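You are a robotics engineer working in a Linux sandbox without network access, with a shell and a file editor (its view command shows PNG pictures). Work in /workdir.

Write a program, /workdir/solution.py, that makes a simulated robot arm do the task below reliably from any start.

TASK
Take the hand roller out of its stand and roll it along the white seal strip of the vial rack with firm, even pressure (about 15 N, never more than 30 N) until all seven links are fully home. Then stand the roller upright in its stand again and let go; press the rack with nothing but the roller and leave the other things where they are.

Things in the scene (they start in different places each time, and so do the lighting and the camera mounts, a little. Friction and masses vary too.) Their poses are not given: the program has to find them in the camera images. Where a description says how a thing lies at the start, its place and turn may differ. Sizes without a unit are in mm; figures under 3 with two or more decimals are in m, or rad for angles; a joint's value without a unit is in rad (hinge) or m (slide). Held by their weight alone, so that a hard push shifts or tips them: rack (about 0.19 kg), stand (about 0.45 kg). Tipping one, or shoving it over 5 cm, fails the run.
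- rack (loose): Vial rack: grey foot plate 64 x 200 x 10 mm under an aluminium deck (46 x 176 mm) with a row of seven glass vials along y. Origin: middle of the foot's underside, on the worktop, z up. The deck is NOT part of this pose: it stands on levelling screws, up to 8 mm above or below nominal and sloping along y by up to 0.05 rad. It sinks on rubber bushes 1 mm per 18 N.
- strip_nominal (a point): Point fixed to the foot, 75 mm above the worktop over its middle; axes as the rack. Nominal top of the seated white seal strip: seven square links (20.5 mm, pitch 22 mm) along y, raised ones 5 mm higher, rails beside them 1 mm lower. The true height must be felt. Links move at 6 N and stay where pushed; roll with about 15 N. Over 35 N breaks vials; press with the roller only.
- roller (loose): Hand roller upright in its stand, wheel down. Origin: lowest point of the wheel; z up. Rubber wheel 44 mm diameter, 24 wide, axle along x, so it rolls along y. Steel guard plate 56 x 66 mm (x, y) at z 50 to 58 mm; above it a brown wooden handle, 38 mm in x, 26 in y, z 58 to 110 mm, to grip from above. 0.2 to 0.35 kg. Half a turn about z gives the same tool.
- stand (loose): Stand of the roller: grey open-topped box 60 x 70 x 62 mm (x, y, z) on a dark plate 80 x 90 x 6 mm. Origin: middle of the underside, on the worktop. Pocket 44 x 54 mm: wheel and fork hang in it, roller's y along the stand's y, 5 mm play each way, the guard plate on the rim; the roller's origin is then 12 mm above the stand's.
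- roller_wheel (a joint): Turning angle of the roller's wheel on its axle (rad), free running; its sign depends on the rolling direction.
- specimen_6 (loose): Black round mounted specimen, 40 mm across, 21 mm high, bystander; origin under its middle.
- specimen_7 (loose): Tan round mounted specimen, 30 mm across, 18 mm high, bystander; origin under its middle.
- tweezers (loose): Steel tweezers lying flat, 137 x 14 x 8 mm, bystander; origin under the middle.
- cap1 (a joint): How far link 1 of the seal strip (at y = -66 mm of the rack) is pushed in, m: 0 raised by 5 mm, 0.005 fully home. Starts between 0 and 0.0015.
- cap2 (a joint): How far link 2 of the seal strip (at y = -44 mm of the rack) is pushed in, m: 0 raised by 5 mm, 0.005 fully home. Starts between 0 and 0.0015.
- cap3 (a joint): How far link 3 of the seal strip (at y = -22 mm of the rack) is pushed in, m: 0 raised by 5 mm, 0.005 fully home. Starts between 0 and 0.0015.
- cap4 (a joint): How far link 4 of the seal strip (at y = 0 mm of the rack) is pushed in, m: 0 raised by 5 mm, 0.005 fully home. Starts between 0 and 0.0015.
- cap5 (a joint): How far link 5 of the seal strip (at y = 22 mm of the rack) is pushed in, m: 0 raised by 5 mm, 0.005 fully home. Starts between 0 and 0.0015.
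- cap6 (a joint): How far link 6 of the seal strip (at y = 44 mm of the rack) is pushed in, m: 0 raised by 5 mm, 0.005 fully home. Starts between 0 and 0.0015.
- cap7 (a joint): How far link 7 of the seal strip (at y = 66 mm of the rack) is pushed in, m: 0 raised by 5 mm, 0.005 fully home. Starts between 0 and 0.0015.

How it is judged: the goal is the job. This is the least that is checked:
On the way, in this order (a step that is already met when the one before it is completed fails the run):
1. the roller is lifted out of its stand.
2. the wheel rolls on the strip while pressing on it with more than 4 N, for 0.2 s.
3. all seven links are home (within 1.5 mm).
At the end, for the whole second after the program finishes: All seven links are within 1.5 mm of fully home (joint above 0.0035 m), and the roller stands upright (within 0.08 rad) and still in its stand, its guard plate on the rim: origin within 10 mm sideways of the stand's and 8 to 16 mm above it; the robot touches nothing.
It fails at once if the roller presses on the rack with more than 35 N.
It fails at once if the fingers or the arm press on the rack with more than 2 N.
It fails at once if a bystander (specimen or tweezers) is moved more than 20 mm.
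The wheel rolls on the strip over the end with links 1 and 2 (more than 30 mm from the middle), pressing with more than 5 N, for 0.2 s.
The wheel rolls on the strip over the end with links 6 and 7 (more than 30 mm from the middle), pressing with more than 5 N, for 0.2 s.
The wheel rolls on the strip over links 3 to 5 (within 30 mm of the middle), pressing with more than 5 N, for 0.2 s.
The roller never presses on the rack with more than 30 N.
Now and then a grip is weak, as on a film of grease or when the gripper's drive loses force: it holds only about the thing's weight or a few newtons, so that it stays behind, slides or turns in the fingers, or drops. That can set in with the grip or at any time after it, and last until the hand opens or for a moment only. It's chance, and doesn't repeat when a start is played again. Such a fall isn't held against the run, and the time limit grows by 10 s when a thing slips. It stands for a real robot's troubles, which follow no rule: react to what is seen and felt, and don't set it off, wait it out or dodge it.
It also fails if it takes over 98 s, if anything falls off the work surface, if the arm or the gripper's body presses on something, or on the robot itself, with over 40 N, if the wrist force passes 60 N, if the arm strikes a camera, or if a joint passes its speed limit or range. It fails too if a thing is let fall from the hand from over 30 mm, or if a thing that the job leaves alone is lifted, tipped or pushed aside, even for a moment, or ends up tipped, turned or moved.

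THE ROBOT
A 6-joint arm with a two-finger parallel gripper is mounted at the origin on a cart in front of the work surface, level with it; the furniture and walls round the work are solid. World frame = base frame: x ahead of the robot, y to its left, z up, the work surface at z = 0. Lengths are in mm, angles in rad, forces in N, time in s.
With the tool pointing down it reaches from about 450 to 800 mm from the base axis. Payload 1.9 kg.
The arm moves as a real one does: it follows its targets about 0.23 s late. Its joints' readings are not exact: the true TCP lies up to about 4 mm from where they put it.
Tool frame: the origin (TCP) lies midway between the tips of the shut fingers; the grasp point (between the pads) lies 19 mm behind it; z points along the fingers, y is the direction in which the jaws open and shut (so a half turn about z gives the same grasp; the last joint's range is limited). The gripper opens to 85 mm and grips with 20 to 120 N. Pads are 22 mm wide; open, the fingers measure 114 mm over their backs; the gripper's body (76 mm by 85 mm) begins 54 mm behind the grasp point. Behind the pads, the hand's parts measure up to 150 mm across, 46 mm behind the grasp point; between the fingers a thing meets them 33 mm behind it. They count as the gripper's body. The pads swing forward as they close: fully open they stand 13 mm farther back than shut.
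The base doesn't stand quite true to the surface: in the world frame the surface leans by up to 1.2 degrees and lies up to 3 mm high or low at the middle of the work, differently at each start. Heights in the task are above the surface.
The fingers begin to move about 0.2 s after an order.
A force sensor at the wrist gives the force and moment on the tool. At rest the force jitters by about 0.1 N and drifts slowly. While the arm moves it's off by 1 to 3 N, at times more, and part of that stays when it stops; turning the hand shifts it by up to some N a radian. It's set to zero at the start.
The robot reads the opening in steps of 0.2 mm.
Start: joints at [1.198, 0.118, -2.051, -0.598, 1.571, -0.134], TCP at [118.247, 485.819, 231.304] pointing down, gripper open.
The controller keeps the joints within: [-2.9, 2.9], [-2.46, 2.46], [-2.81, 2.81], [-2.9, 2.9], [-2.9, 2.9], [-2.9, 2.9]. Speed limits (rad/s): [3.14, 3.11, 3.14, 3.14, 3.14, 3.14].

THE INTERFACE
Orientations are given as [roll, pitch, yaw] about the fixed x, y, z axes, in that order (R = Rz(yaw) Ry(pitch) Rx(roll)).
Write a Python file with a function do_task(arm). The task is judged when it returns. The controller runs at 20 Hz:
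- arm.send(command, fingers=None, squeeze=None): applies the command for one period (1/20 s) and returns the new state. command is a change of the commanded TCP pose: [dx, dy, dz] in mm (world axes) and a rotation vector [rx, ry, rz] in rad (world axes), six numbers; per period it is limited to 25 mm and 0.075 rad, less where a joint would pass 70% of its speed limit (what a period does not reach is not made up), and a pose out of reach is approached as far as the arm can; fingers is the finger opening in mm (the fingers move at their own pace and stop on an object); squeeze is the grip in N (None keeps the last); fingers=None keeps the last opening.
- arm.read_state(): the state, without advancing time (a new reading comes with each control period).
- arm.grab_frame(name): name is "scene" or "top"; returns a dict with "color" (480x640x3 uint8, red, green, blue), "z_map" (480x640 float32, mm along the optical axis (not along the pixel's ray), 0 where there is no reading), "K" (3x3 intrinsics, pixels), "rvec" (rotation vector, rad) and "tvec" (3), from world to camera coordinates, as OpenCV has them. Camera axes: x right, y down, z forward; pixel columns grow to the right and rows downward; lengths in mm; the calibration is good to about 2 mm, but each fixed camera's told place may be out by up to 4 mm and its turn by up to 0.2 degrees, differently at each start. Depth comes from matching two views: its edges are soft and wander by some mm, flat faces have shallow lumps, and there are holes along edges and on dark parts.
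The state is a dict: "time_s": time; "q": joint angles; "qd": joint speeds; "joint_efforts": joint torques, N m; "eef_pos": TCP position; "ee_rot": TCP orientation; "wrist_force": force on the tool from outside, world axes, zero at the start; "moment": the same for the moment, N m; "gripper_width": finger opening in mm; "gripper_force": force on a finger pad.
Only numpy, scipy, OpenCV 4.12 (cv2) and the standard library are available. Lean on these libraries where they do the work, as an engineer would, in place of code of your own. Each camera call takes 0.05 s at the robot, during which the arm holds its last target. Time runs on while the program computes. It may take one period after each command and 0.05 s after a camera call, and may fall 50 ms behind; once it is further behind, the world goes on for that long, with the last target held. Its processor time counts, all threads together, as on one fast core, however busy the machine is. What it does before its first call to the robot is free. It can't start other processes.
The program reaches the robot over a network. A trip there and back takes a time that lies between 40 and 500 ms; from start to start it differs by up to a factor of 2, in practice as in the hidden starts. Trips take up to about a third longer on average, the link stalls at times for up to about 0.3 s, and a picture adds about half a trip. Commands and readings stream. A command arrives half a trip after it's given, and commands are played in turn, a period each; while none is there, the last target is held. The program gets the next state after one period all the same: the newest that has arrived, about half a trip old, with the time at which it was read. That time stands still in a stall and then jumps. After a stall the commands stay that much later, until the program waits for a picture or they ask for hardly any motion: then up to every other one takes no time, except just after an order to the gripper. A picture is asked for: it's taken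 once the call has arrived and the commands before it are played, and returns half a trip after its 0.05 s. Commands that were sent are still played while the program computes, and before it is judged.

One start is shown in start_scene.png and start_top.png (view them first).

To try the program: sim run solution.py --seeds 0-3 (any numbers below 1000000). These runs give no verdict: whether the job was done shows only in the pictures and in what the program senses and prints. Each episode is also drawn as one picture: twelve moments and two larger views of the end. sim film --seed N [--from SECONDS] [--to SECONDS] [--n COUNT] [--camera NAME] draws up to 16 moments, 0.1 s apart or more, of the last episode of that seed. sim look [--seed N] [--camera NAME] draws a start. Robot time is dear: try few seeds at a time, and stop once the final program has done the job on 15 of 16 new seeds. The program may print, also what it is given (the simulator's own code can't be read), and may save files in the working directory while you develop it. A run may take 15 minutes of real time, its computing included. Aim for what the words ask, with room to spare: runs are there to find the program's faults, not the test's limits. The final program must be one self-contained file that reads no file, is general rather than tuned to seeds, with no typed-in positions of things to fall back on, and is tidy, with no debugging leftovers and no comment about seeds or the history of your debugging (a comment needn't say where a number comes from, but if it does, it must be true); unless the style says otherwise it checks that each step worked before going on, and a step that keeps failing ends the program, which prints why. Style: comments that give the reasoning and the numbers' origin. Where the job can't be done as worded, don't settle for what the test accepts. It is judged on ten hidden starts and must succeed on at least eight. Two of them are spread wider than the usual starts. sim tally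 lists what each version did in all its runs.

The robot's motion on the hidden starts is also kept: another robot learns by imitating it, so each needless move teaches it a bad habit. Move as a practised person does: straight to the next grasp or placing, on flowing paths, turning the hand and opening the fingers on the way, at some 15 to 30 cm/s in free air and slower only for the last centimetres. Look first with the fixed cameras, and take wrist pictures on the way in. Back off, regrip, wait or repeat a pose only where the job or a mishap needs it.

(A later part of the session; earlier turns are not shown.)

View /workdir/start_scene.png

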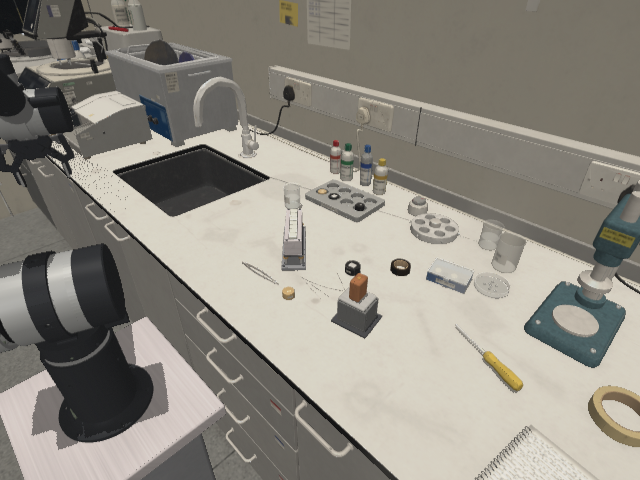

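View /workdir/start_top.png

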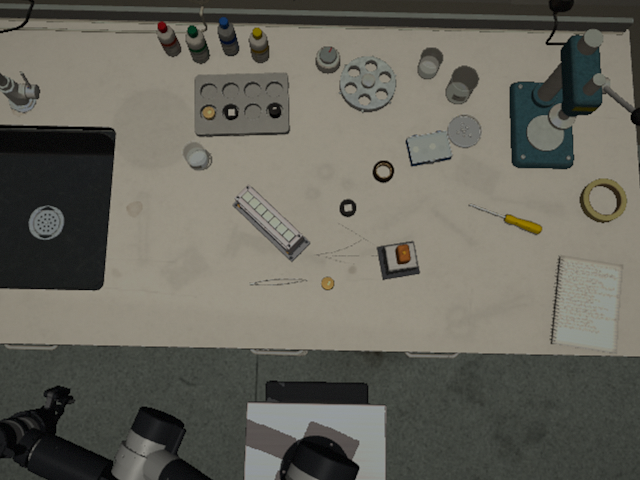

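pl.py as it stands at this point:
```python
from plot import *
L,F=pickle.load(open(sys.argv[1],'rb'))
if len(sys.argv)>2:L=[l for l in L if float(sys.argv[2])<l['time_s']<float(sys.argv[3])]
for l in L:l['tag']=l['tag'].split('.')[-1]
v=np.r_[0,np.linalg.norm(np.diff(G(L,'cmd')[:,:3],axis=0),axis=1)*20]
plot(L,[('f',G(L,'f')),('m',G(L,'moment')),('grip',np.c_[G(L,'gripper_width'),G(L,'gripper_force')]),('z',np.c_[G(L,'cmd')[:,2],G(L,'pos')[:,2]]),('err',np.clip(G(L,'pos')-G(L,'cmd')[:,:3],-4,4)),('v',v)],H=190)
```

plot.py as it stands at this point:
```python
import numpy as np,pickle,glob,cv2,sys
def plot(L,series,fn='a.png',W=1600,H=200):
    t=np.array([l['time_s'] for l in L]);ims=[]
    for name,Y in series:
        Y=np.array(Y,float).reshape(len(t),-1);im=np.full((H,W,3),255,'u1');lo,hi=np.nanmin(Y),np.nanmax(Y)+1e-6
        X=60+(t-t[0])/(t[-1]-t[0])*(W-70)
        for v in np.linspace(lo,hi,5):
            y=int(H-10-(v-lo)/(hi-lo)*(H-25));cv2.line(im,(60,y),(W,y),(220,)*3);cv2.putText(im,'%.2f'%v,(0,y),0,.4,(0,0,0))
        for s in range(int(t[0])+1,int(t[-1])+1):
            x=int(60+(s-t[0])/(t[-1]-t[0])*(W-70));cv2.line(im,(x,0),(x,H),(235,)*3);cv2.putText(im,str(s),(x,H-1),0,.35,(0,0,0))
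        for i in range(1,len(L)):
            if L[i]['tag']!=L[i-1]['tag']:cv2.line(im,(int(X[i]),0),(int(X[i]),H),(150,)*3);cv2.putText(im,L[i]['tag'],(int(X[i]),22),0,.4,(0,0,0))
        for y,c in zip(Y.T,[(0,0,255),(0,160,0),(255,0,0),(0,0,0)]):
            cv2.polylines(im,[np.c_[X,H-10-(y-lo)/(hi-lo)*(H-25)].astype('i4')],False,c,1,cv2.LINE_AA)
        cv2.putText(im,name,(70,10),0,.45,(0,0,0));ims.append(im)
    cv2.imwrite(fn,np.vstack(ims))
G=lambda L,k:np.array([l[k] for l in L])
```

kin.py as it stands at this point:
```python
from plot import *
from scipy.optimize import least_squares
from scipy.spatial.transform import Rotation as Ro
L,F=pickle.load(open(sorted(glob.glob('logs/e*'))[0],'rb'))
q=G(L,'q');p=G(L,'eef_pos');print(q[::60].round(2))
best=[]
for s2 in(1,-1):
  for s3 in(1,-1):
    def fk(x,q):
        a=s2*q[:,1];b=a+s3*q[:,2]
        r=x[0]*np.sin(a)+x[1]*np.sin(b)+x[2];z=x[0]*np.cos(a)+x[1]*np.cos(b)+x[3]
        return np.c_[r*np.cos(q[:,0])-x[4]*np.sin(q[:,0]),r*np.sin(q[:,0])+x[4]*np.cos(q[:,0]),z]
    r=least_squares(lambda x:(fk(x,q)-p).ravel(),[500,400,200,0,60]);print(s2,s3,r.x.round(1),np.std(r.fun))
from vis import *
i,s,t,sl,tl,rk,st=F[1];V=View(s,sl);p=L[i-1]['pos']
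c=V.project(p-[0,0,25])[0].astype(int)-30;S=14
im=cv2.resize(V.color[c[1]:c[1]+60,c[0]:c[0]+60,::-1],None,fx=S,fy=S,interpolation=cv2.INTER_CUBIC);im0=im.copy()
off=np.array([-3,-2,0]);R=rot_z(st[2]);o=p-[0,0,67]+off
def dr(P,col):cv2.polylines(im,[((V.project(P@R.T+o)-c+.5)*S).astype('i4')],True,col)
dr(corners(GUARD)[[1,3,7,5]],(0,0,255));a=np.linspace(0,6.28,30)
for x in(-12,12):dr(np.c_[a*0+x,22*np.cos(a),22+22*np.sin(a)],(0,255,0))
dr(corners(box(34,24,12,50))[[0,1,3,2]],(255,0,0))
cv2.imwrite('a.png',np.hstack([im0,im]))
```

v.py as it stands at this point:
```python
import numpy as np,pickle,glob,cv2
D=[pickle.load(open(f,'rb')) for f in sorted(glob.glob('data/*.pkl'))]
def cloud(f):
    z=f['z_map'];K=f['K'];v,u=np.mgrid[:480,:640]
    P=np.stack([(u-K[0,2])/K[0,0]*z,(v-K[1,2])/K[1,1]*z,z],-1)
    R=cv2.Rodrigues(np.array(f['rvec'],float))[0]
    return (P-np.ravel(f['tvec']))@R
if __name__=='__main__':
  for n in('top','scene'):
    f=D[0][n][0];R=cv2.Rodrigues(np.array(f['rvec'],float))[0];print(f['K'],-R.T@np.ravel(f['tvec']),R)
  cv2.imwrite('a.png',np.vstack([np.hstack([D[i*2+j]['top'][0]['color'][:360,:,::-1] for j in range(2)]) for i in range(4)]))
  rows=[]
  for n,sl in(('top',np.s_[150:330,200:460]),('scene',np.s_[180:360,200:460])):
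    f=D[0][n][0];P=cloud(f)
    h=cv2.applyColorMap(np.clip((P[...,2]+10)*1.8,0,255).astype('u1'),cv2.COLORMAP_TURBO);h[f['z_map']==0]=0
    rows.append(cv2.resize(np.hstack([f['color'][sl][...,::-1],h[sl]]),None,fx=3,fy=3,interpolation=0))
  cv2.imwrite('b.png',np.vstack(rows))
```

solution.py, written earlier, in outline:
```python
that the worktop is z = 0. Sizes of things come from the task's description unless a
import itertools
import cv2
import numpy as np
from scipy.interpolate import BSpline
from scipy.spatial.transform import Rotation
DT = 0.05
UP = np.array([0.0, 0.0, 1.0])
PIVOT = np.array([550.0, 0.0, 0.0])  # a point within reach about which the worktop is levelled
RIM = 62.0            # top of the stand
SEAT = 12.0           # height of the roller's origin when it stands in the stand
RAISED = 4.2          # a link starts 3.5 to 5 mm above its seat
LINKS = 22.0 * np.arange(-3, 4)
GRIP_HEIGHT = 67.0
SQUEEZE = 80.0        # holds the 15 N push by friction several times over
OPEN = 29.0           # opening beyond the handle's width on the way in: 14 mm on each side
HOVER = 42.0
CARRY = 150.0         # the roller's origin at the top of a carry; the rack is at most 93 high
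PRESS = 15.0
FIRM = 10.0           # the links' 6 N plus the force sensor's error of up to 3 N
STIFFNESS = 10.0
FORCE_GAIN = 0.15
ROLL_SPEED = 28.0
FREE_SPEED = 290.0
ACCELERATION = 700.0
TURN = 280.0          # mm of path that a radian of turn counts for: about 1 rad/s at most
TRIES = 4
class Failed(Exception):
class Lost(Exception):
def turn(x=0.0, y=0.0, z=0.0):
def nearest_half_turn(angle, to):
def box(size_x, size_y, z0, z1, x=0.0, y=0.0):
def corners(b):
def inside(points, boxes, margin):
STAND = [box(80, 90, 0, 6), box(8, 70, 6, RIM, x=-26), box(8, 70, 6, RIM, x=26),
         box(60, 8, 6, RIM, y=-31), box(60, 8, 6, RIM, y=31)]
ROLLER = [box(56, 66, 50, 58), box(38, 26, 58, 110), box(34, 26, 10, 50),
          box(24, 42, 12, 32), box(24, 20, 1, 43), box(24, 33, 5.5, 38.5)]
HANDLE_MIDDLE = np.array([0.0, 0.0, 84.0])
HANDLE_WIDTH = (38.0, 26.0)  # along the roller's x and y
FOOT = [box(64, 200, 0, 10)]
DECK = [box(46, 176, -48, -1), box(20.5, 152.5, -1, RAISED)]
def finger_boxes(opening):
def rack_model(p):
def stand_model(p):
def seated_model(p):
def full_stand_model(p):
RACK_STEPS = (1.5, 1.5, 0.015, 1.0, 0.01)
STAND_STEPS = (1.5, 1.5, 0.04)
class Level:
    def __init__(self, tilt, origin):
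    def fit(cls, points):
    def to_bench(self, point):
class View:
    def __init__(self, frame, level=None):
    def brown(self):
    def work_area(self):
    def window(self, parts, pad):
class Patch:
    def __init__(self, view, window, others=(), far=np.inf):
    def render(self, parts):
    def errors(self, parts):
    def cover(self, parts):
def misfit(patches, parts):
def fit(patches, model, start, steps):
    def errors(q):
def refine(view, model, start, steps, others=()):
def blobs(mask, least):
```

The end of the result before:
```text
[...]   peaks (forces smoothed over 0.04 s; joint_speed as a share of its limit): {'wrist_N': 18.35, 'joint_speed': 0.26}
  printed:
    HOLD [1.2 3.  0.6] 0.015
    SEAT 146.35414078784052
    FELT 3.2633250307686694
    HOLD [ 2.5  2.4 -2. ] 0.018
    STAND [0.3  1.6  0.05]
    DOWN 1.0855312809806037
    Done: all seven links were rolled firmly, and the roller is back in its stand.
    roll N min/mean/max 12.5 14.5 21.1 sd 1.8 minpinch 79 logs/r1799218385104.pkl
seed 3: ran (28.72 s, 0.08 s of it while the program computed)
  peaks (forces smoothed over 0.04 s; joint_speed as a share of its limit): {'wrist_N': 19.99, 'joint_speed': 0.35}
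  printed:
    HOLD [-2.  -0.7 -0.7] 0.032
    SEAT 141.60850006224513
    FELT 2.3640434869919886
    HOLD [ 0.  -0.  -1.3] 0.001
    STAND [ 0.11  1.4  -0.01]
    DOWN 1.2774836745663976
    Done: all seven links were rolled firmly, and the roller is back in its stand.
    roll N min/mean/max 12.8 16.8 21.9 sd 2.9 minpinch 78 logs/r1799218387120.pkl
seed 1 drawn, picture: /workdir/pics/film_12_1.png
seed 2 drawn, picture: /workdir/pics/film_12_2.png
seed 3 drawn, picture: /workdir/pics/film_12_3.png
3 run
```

```bash
cd /workdir; python3 pl.py logs/r1799218412847.pkl; cp a.png b.png; python3 pl.py logs/r1799218387120.pkl
```

View /workdir/b.png

View /workdir/a.png

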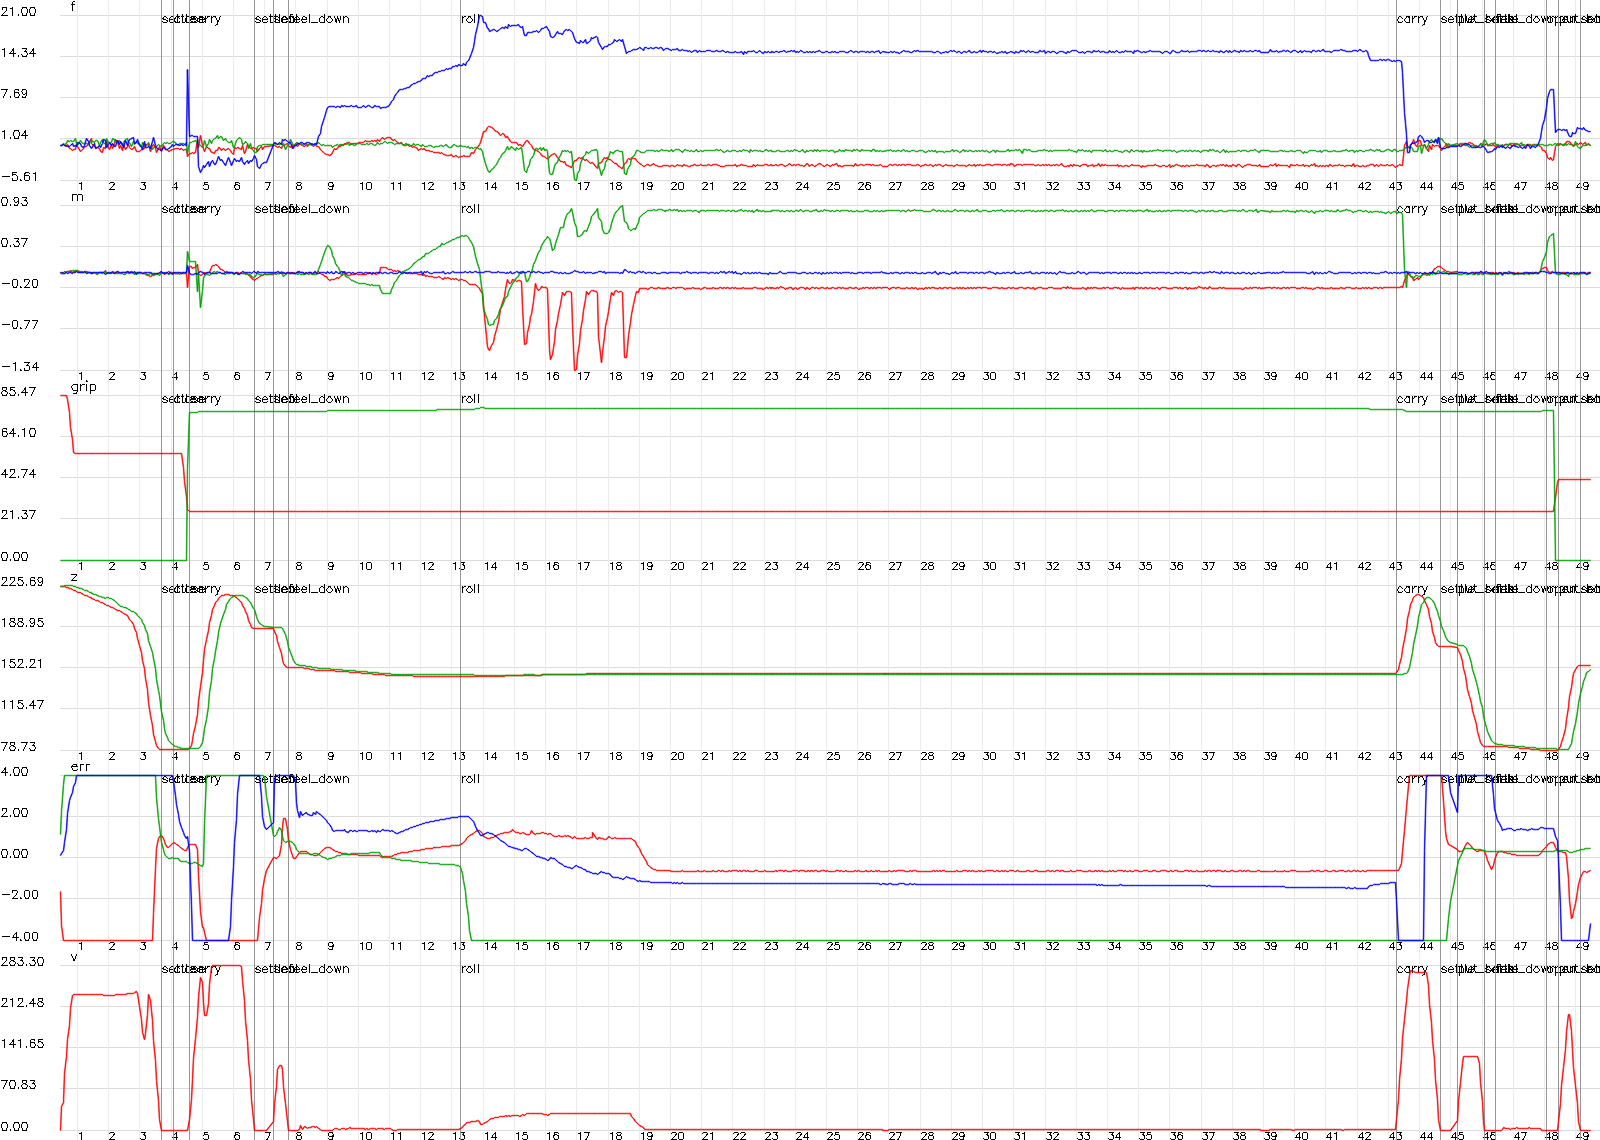

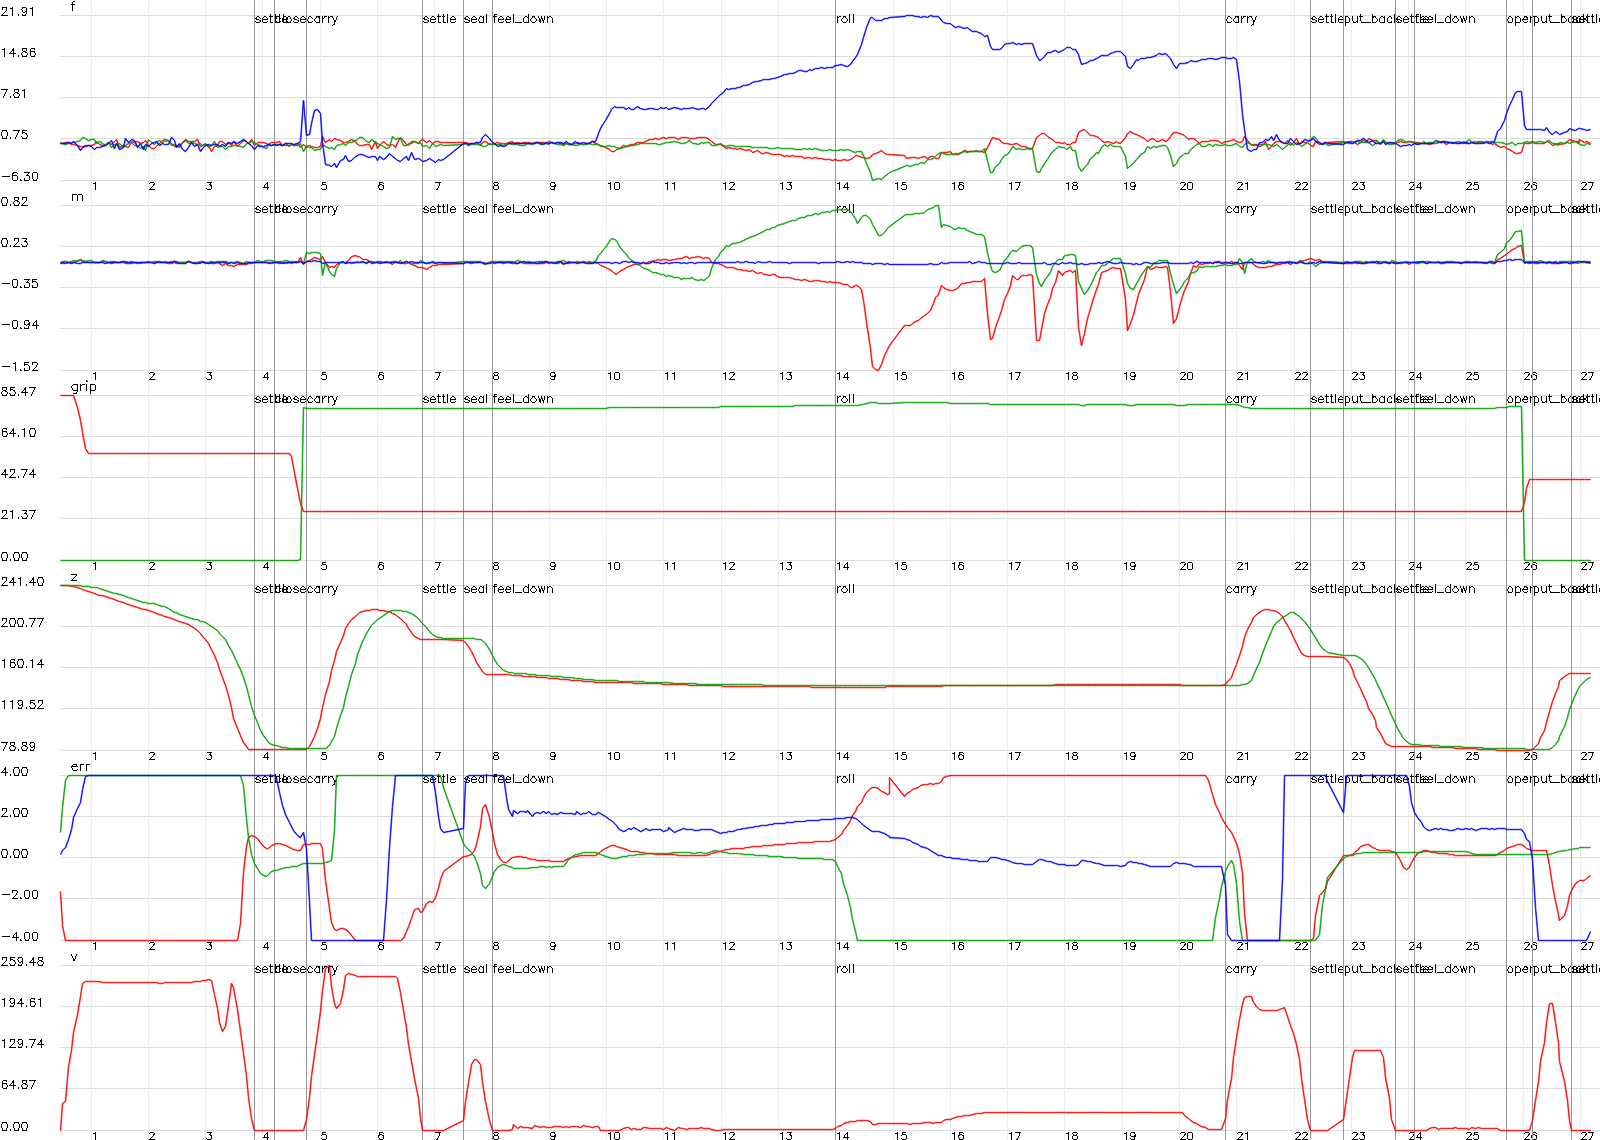

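```bash
cd /workdir; cat > t.py <<'E'
from plot import *
np.set_printoptions(precision=2,suppress=True,linewidth=200)
L,F=pickle.load(open('logs/r1799218412847.pkl','rb'))
for l in L[200:420:5]+L[420:920:25]:print(round(l['time_s'],2),l['tag'],l['cmd'][:3],l['pos'],l['f'],l['q'])
E
python3 t.py
```

```text
10.62 seal.press.feel_down [ 588.76 -255.29  146.06] [ 588.84 -255.06  147.36] [0.87 0.37 6.19] [-0.51  0.61 -1.64 -0.67  1.56 -0.67]
10.88 seal.press.feel_down [ 588.76 -255.29  145.47] [ 588.79 -255.28  146.78] [1.14 0.55 6.14] [-0.51  0.61 -1.65 -0.68  1.56 -0.67]
11.12 seal.press.feel_down [ 588.76 -255.29  145.09] [ 588.86 -255.33  146.35] [0.83 0.3  7.42] [-0.51  0.62 -1.65 -0.68  1.56 -0.67]
11.38 seal.press.feel_down [ 588.76 -255.29  144.95] [ 588.98 -255.41  146.19] [0.46 0.25 8.99] [-0.51  0.62 -1.65 -0.68  1.56 -0.67]
11.62 seal.press.feel_down [ 588.76 -255.29  144.73] [ 589.03 -255.45  146.14] [-0.15  0.1   9.35] [-0.51  0.62 -1.65 -0.68  1.56 -0.67]
11.88 seal.press.feel_down [ 588.76 -255.29  144.53] [ 589.1  -255.49  146.07] [-0.43  0.03 10.13] [-0.51  0.62 -1.65 -0.68  1.56 -0.67]
12.12 seal.press.feel_down [ 588.76 -255.29  144.36] [ 589.16 -255.54  146.01] [-0.57 -0.2  10.69] [-0.51  0.62 -1.65 -0.68  1.56 -0.67]
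12.38 seal.press.feel_down [ 588.76 -255.29  144.21] [ 589.21 -255.57  145.95] [-1.06 -0.21 11.25] [-0.51  0.62 -1.65 -0.68  1.56 -0.67]
12.62 seal.press.feel_down [ 588.76 -255.29  144.08] [ 589.26 -255.61  145.91] [-1.3  -0.08 11.9 ] [-0.51  0.62 -1.65 -0.68  1.56 -0.67]
12.87 seal.press.feel_down [ 588.76 -255.29  143.97] [ 589.29 -255.63  145.86] [-1.62 -0.2  12.28] [-0.51  0.62 -1.65 -0.68  1.56 -0.67]
13.12 seal.press.feel_down [ 588.76 -255.29  143.88] [ 589.33 -255.65  145.83] [-1.63 -0.05 12.87] [-0.51  0.62 -1.65 -0.68  1.56 -0.67]
13.37 seal.roll [ 588.64 -254.55  143.81] [ 589.37 -255.67  145.8 ] [-1.71 -0.22 13.17] [-0.51  0.62 -1.65 -0.68  1.56 -0.67]
13.62 seal.roll [ 588.13 -251.44  143.78] [ 589.26 -255.62  145.64] [-1.24 -0.41 14.76] [-0.51  0.62 -1.65 -0.68  1.56 -0.67]
13.88 seal.roll [ 587.53 -247.75  143.89] [ 588.85 -255.37  145.05] [ 0.08 -0.74 20.94] [-0.51  0.62 -1.65 -0.69  1.56 -0.67]
14.12 seal.roll [ 587.06 -244.81  144.13] [ 587.99 -254.22  145.34] [ 2.79 -3.87 18.86] [-0.51  0.61 -1.66 -0.69  1.56 -0.67]
14.38 seal.roll [ 586.3  -240.12  144.33] [ 587.32 -251.3   145.38] [ 2.42 -3.45 18.71] [-0.51  0.61 -1.66 -0.7   1.56 -0.66]
14.62 seal.roll [ 585.41 -234.63  144.55] [ 586.59 -246.56  145.34] [ 1.82 -1.38 18.92] [-0.5   0.61 -1.67 -0.7   1.56 -0.66]
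14.87 seal.roll [ 584.44 -228.68  144.77] [ 585.71 -241.08  145.29] [ 0.6  -0.54 19.2 ] [-0.49  0.6  -1.69 -0.7   1.56 -0.65]
15.12 seal.roll [ 583.44 -222.53  144.98] [ 584.65 -235.04  145.38] [-0.02 -0.63 19.47] [-0.48  0.59 -1.7  -0.71  1.56 -0.64]
15.38 seal.roll [ 582.41 -216.17  145.18] [ 583.55 -229.63  145.62] [ 0.72 -4.35 17.69] [-0.48  0.58 -1.71 -0.71  1.56 -0.63]
15.62 seal.roll [ 581.29 -209.26  145.35] [ 582.47 -223.32  145.56] [-0.63 -1.64 18.41] [-0.47  0.58 -1.72 -0.72  1.56 -0.63]
15.88 seal.roll [ 580.17 -202.35  145.54] [ 581.38 -216.58  145.52] [-1.64 -0.82 18.86] [-0.46  0.57 -1.74 -0.72  1.56 -0.62]
16.12 seal.roll [ 579.11 -195.82  145.73] [ 580.27 -210.39  145.65] [-1.96 -4.36 18.33] [-0.45  0.56 -1.75 -0.73  1.56 -0.61]
16.38 seal.roll [ 577.99 -188.91  145.89] [ 579.02 -203.97  145.71] [-1.93 -2.78 18.34] [-0.44  0.56 -1.76 -0.73  1.56 -0.6 ]
16.62 seal.roll [ 576.87 -182.    146.05] [ 577.92 -196.88  145.63] [-2.62 -0.9  18.53] [-0.43  0.55 -1.77 -0.74  1.56 -0.59]
16.88 seal.roll [ 575.75 -175.1   146.23] [ 576.7  -189.77  145.7 ] [-3.34 -2.62 18.18] [-0.42  0.54 -1.79 -0.74  1.56 -0.58]
17.12 seal.roll [ 574.63 -168.19  146.35] [ 575.56 -183.48  145.85] [-2.12 -2.9  16.84] [-0.42  0.54 -1.8  -0.75  1.56 -0.57]
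17.38 seal.roll [ 573.51 -161.28  146.45] [ 574.46 -175.86  145.75] [-2.56 -1.28 16.61] [-0.4   0.53 -1.81 -0.75  1.56 -0.56]
17.62 seal.roll [ 572.39 -154.37  146.55] [ 573.3  -168.88  145.77] [-3.64 -0.74 17.5 ] [-0.39  0.52 -1.82 -0.76  1.56 -0.55]
17.88 seal.roll [ 571.27 -147.46  146.64] [ 572.15 -162.7   145.9 ] [-1.98 -3.68 15.9 ] [-0.39  0.52 -1.83 -0.76  1.56 -0.54]
18.12 seal.roll [ 570.15 -140.55  146.71] [ 571.06 -155.09  145.78] [-2.53 -1.14 16.42] [-0.37  0.51 -1.84 -0.77  1.56 -0.53]
18.38 seal.roll [ 569.03 -133.64  146.8 ] [ 569.93 -148.02  145.78] [-3.42 -1.08 17.01] [-0.36  0.5  -1.85 -0.77  1.56 -0.52]
18.62 seal.roll [ 567.91 -126.73  146.87] [ 568.84 -142.    145.9 ] [-2.24 -3.88 14.98] [-0.36  0.5  -1.86 -0.78  1.56 -0.51]
18.87 seal.roll [ 567.   -121.1   146.89] [ 567.77 -134.64  145.84] [-2.18 -1.38 15.46] [-0.34  0.49 -1.87 -0.78  1.56 -0.5 ]
19.12 seal.roll [ 566.67 -119.08  146.92] [ 566.73 -127.75  145.76] [-3.5  -1.15 15.35] [-0.33  0.49 -1.88 -0.78  1.57 -0.49]
19.38 seal.roll [ 566.67 -119.08  146.94] [ 566.18 -124.49  145.75] [-3.25 -0.91 15.7 ] [-0.33  0.49 -1.89 -0.79  1.57 -0.49]
19.62 seal.roll [ 566.67 -119.08  146.97] [ 566.04 -123.7   145.75] [-3.35 -1.03 15.6 ] [-0.33  0.48 -1.89 -0.79  1.57 -0.48]
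19.85 seal.roll [ 566.67 -119.08  146.99] [ 566.01 -123.6   145.76] [-3.3  -0.88 15.59] [-0.33  0.48 -1.89 -0.79  1.57 -0.48]
20.12 seal.roll [ 566.67 -119.08  147.01] [ 566.01 -123.59  145.77] [-3.42 -0.88 15.46] [-0.33  0.48 -1.89 -0.79  1.57 -0.48]
20.38 seal.roll [ 566.67 -119.08  147.02] [ 566.02 -123.58  145.79] [-3.38 -1.12 15.42] [-0.33  0.48 -1.89 -0.79  1.57 -0.48]
20.62 seal.roll [ 566.67 -119.08  147.03] [ 566.01 -123.59  145.79] [-3.43 -0.99 15.25] [-0.33  0.48 -1.89 -0.79  1.57 -0.48]
20.88 seal.roll [ 566.67 -119.08  147.04] [ 566.02 -123.58  145.8 ] [-3.3  -0.96 15.02] [-0.33  0.48 -1.89 -0.79  1.57 -0.48]
21.12 seal.roll [ 566.67 -119.08  147.04] [ 566.01 -123.59  145.79] [-3.3  -0.9  15.13] [-0.33  0.48 -1.89 -0.79  1.57 -0.48]
21.37 seal.roll [ 566.67 -119.08  147.05] [ 566.02 -123.58  145.8 ] [-3.03 -0.83 15.08] [-0.33  0.48 -1.89 -0.79  1.57 -0.48]
21.62 seal.roll [ 566.67 -119.08  147.06] [ 566.01 -123.59  145.81] [-3.42 -0.74 15.18] [-0.33  0.48 -1.89 -0.79  1.57 -0.48]
22.86 seal.roll [ 566.67 -119.08  147.06] [ 566.01 -123.58  145.81] [-3.26 -0.81 15.26] [-0.33  0.48 -1.89 -0.79  1.57 -0.48]
24.12 seal.roll [ 566.67 -119.08  147.08] [ 566.01 -123.58  145.81] [-3.1  -0.98 14.93] [-0.33  0.48 -1.89 -0.79  1.57 -0.48]
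25.38 seal.roll [ 566.67 -119.08  147.08] [ 566.01 -123.58  145.81] [-3.4  -1.   14.88] [-0.33  0.48 -1.89 -0.79  1.57 -0.48]
26.62 seal.roll [ 566.67 -119.08  147.09] [ 566.01 -123.59  145.81] [-3.33 -0.82 15.12] [-0.33  0.48 -1.89 -0.79  1.57 -0.48]
27.86 seal.roll [ 566.67 -119.08  147.1 ] [ 566.02 -123.58  145.81] [-3.19 -1.   15.07] [-0.33  0.48 -1.89 -0.79  1.57 -0.48]
29.12 seal.roll [ 566.67 -119.08  147.11] [ 566.01 -123.59  145.81] [-3.25 -0.83 15.07] [-0.33  0.48 -1.89 -0.79  1.57 -0.48]
30.38 seal.roll [ 566.67 -119.08  147.12] [ 566.01 -123.58  145.81] [-3.07 -0.88 15.16] [-0.33  0.48 -1.89 -0.79  1.57 -0.48]
31.62 seal.roll [ 566.67 -119.08  147.13] [ 566.01 -123.58  145.81] [-3.19 -1.   15.05] [-0.33  0.48 -1.89 -0.79  1.57 -0.48]
32.88 seal.roll [ 566.67 -119.08  147.13] [ 566.01 -123.58  145.81] [-3.44 -0.84 15.19] [-0.33  0.48 -1.89 -0.79  1.57 -0.48]
34.12 seal.roll [ 566.67 -119.08  147.14] [ 566.01 -123.58  145.81] [-3.3  -1.02 14.98] [-0.33  0.48 -1.89 -0.79  1.57 -0.48]
35.37 seal.roll [ 566.67 -119.08  147.16] [ 566.01 -123.58  145.81] [-3.23 -0.92 15.24] [-0.33  0.48 -1.89 -0.79  1.57 -0.48]
36.62 seal.roll [ 566.67 -119.08  147.18] [ 566.01 -123.58  145.81] [-3.47 -0.87 15.  ] [-0.33  0.48 -1.89 -0.79  1.57 -0.48]
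37.88 seal.roll [ 566.67 -119.08  147.2 ] [ 566.01 -123.58  145.81] [-3.44 -1.11 14.95] [-0.33  0.48 -1.89 -0.79  1.57 -0.48]
38.92 seal.roll [ 566.67 -119.08  147.23] [ 566.01 -123.58  145.81] [-3.39 -0.88 15.02] [-0.33  0.48 -1.89 -0.79  1.57 -0.48]
40.36 seal.roll [ 566.67 -119.08  147.25] [ 566.01 -123.58  145.81] [-3.27 -1.19 15.11] [-0.33  0.48 -1.89 -0.79  1.57 -0.48]
41.61 seal.roll [ 566.67 -119.08  147.28] [ 566.01 -123.58  145.81] [-3.37 -0.92 15.22] [-0.33  0.48 -1.89 -0.79  1.57 -0.48]
42.86 seal.roll [ 566.67 -119.08  147.21] [ 566.03 -123.59  145.95] [-3.22 -0.98 13.87] [-0.33  0.48 -1.89 -0.79  1.57 -0.48]
44.11 put_back.carry [519.22  25.31 214.2 ] [548.22 -59.17 210.16] [-0.11 -0.18  0.93] [-0.23  0.3  -1.9  -0.61  1.57 -0.3 ]
45.54 put_back [500.38  82.16 132.79] [501.1   82.61 166.36] [0.24 0.02 0.16] [ 0.03  0.28 -2.12 -0.82  1.57  0.16]
```

```bash
cd /workdir; cat solution.py > exp2.py; cat >> exp2.py <<'E'
import pickle
def do_task(arm):
    h=Hand(arm,Level(np.eye(3),PIVOT));L=[]
    class A:
        def send(s,c,**k):
            r=arm.send(c,**k);L.append(r);return r
    h.arm=A()
    for p in([450,300,300,0,0,.5],[560,0,260,0,.6,0],[560,0,260,.7,0,.8],[600,0,300,0,-.5,-.5],[520,-100,250,-.7,.3,0]):
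        h.move(np.array(p,float));h.settle(2);print(h.at-h.pose[:3])
    pickle.dump(L,open('logs/kin.pkl','wb'))
E
sim run exp2.py --seeds 0
cat > kin.py <<'E'
from plot import *
from scipy.optimize import least_squares
from scipy.spatial.transform import Rotation as Ro
L=pickle.load(open('logs/kin.pkl','rb'));q=G(L,'q');p=G(L,'eef_pos');R=Ro.from_euler('xyz',G(L,'ee_rot')).as_matrix()@np.diag([1,-1,-1])
for s4 in(1,-1):
    def fk(x):
        a=q[:,1];b=a-q[:,2];c=b+s4*q[:,3]
        r=x[0]*np.sin(a)+x[1]*np.sin(b)+x[2]*np.sin(c);z=x[0]*np.cos(a)+x[1]*np.cos(b)+x[2]*np.cos(c)+x[3]
        return np.c_[r*np.cos(q[:,0])-x[4]*np.sin(q[:,0]),r*np.sin(q[:,0])+x[4]*np.cos(q[:,0]),z]-R[:,:,2]*x[5]
    r=least_squares(lambda x:(fk(x)-p).ravel(),[400,300,200,300,60,250]);print(s4,r.x.round(1),np.std(r.fun))
E
python3 kin.py
cat > t.py <<'E'
from v import D
import solution as S, numpy as np, cv2
np.set_printoptions(precision=2,suppress=True,linewidth=200)
for sg in(.8,1,1.3,1.6,2):
  def errors(self,parts): return (cv2.GaussianBlur(self.render(parts),(0,0),sg)-self.seen)[self.use]
  S.Patch.errors=errors;out=[]
  for d in D:
    T,C=S.View(d['top'][0]),S.View(d['scene'][0]);r,s=S.spot_rack(T),S.spot_stand(T);o=[]
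    for V in(T,C):
        x=S.refine(V,S.rack_model,r,S.RACK_STEPS,S.full_stand_model(s));y=S.refine(V,S.full_stand_model,s,S.STAND_STEPS,S.rack_model(r))
        P=S.Patch(V,V.window(S.full_stand_model(y),4),S.rack_model(x))
        R,t,_=S.rack_model(x)[1];l=(V.points-t)@R;m=V.valid&(abs(l[...,0])<6)&(abs(l[...,1])<70)&(abs(l[...,2])<15)
        o+=[x[3],np.mean(np.minimum(abs(P.errors(S.full_stand_model(y))),15)),np.median(l[m][:,2])-4.2]
    out.append(o)
  print(sg,np.mean(out,0))
E
python3 t.py
```

```text
seed 0: ran (12.07 s)
  peaks (forces smoothed over 0.04 s; joint_speed as a share of its limit): {'wrist_N': 0.62, 'joint_speed': 0.35}
  printed:
    [-1.42481006  0.94825972  0.25007769]
    [-0.30713292  1.43579458  0.72382988]
    [-0.2755717  -0.06339975 -1.32855814]
    [-0.02987563 -1.03736822  1.61559138]
    [0.30150258 1.30666854 0.43709237]
seed 0 drawn, picture: /workdir/pics/film_13_0.png
1 run
1 [357.  290.2 213.8 263.6  66.8 223.6] 9.41285094484329e-14
-1 [ 404.7  574.1 -145.1  192.8   69.9  170.8] 45.21962226457323
0.8 [72.88  4.4   2.33 74.46  2.9   1.55]
1 [73.04  4.21  2.15 74.69  2.94  1.31]
1.3 [73.43  4.01  1.72 74.97  3.12  1.03]
1.6 [74.    3.97  1.21 75.28  3.41  0.69]
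2 [74.64  4.18  0.57 75.8   3.87  0.17]
```

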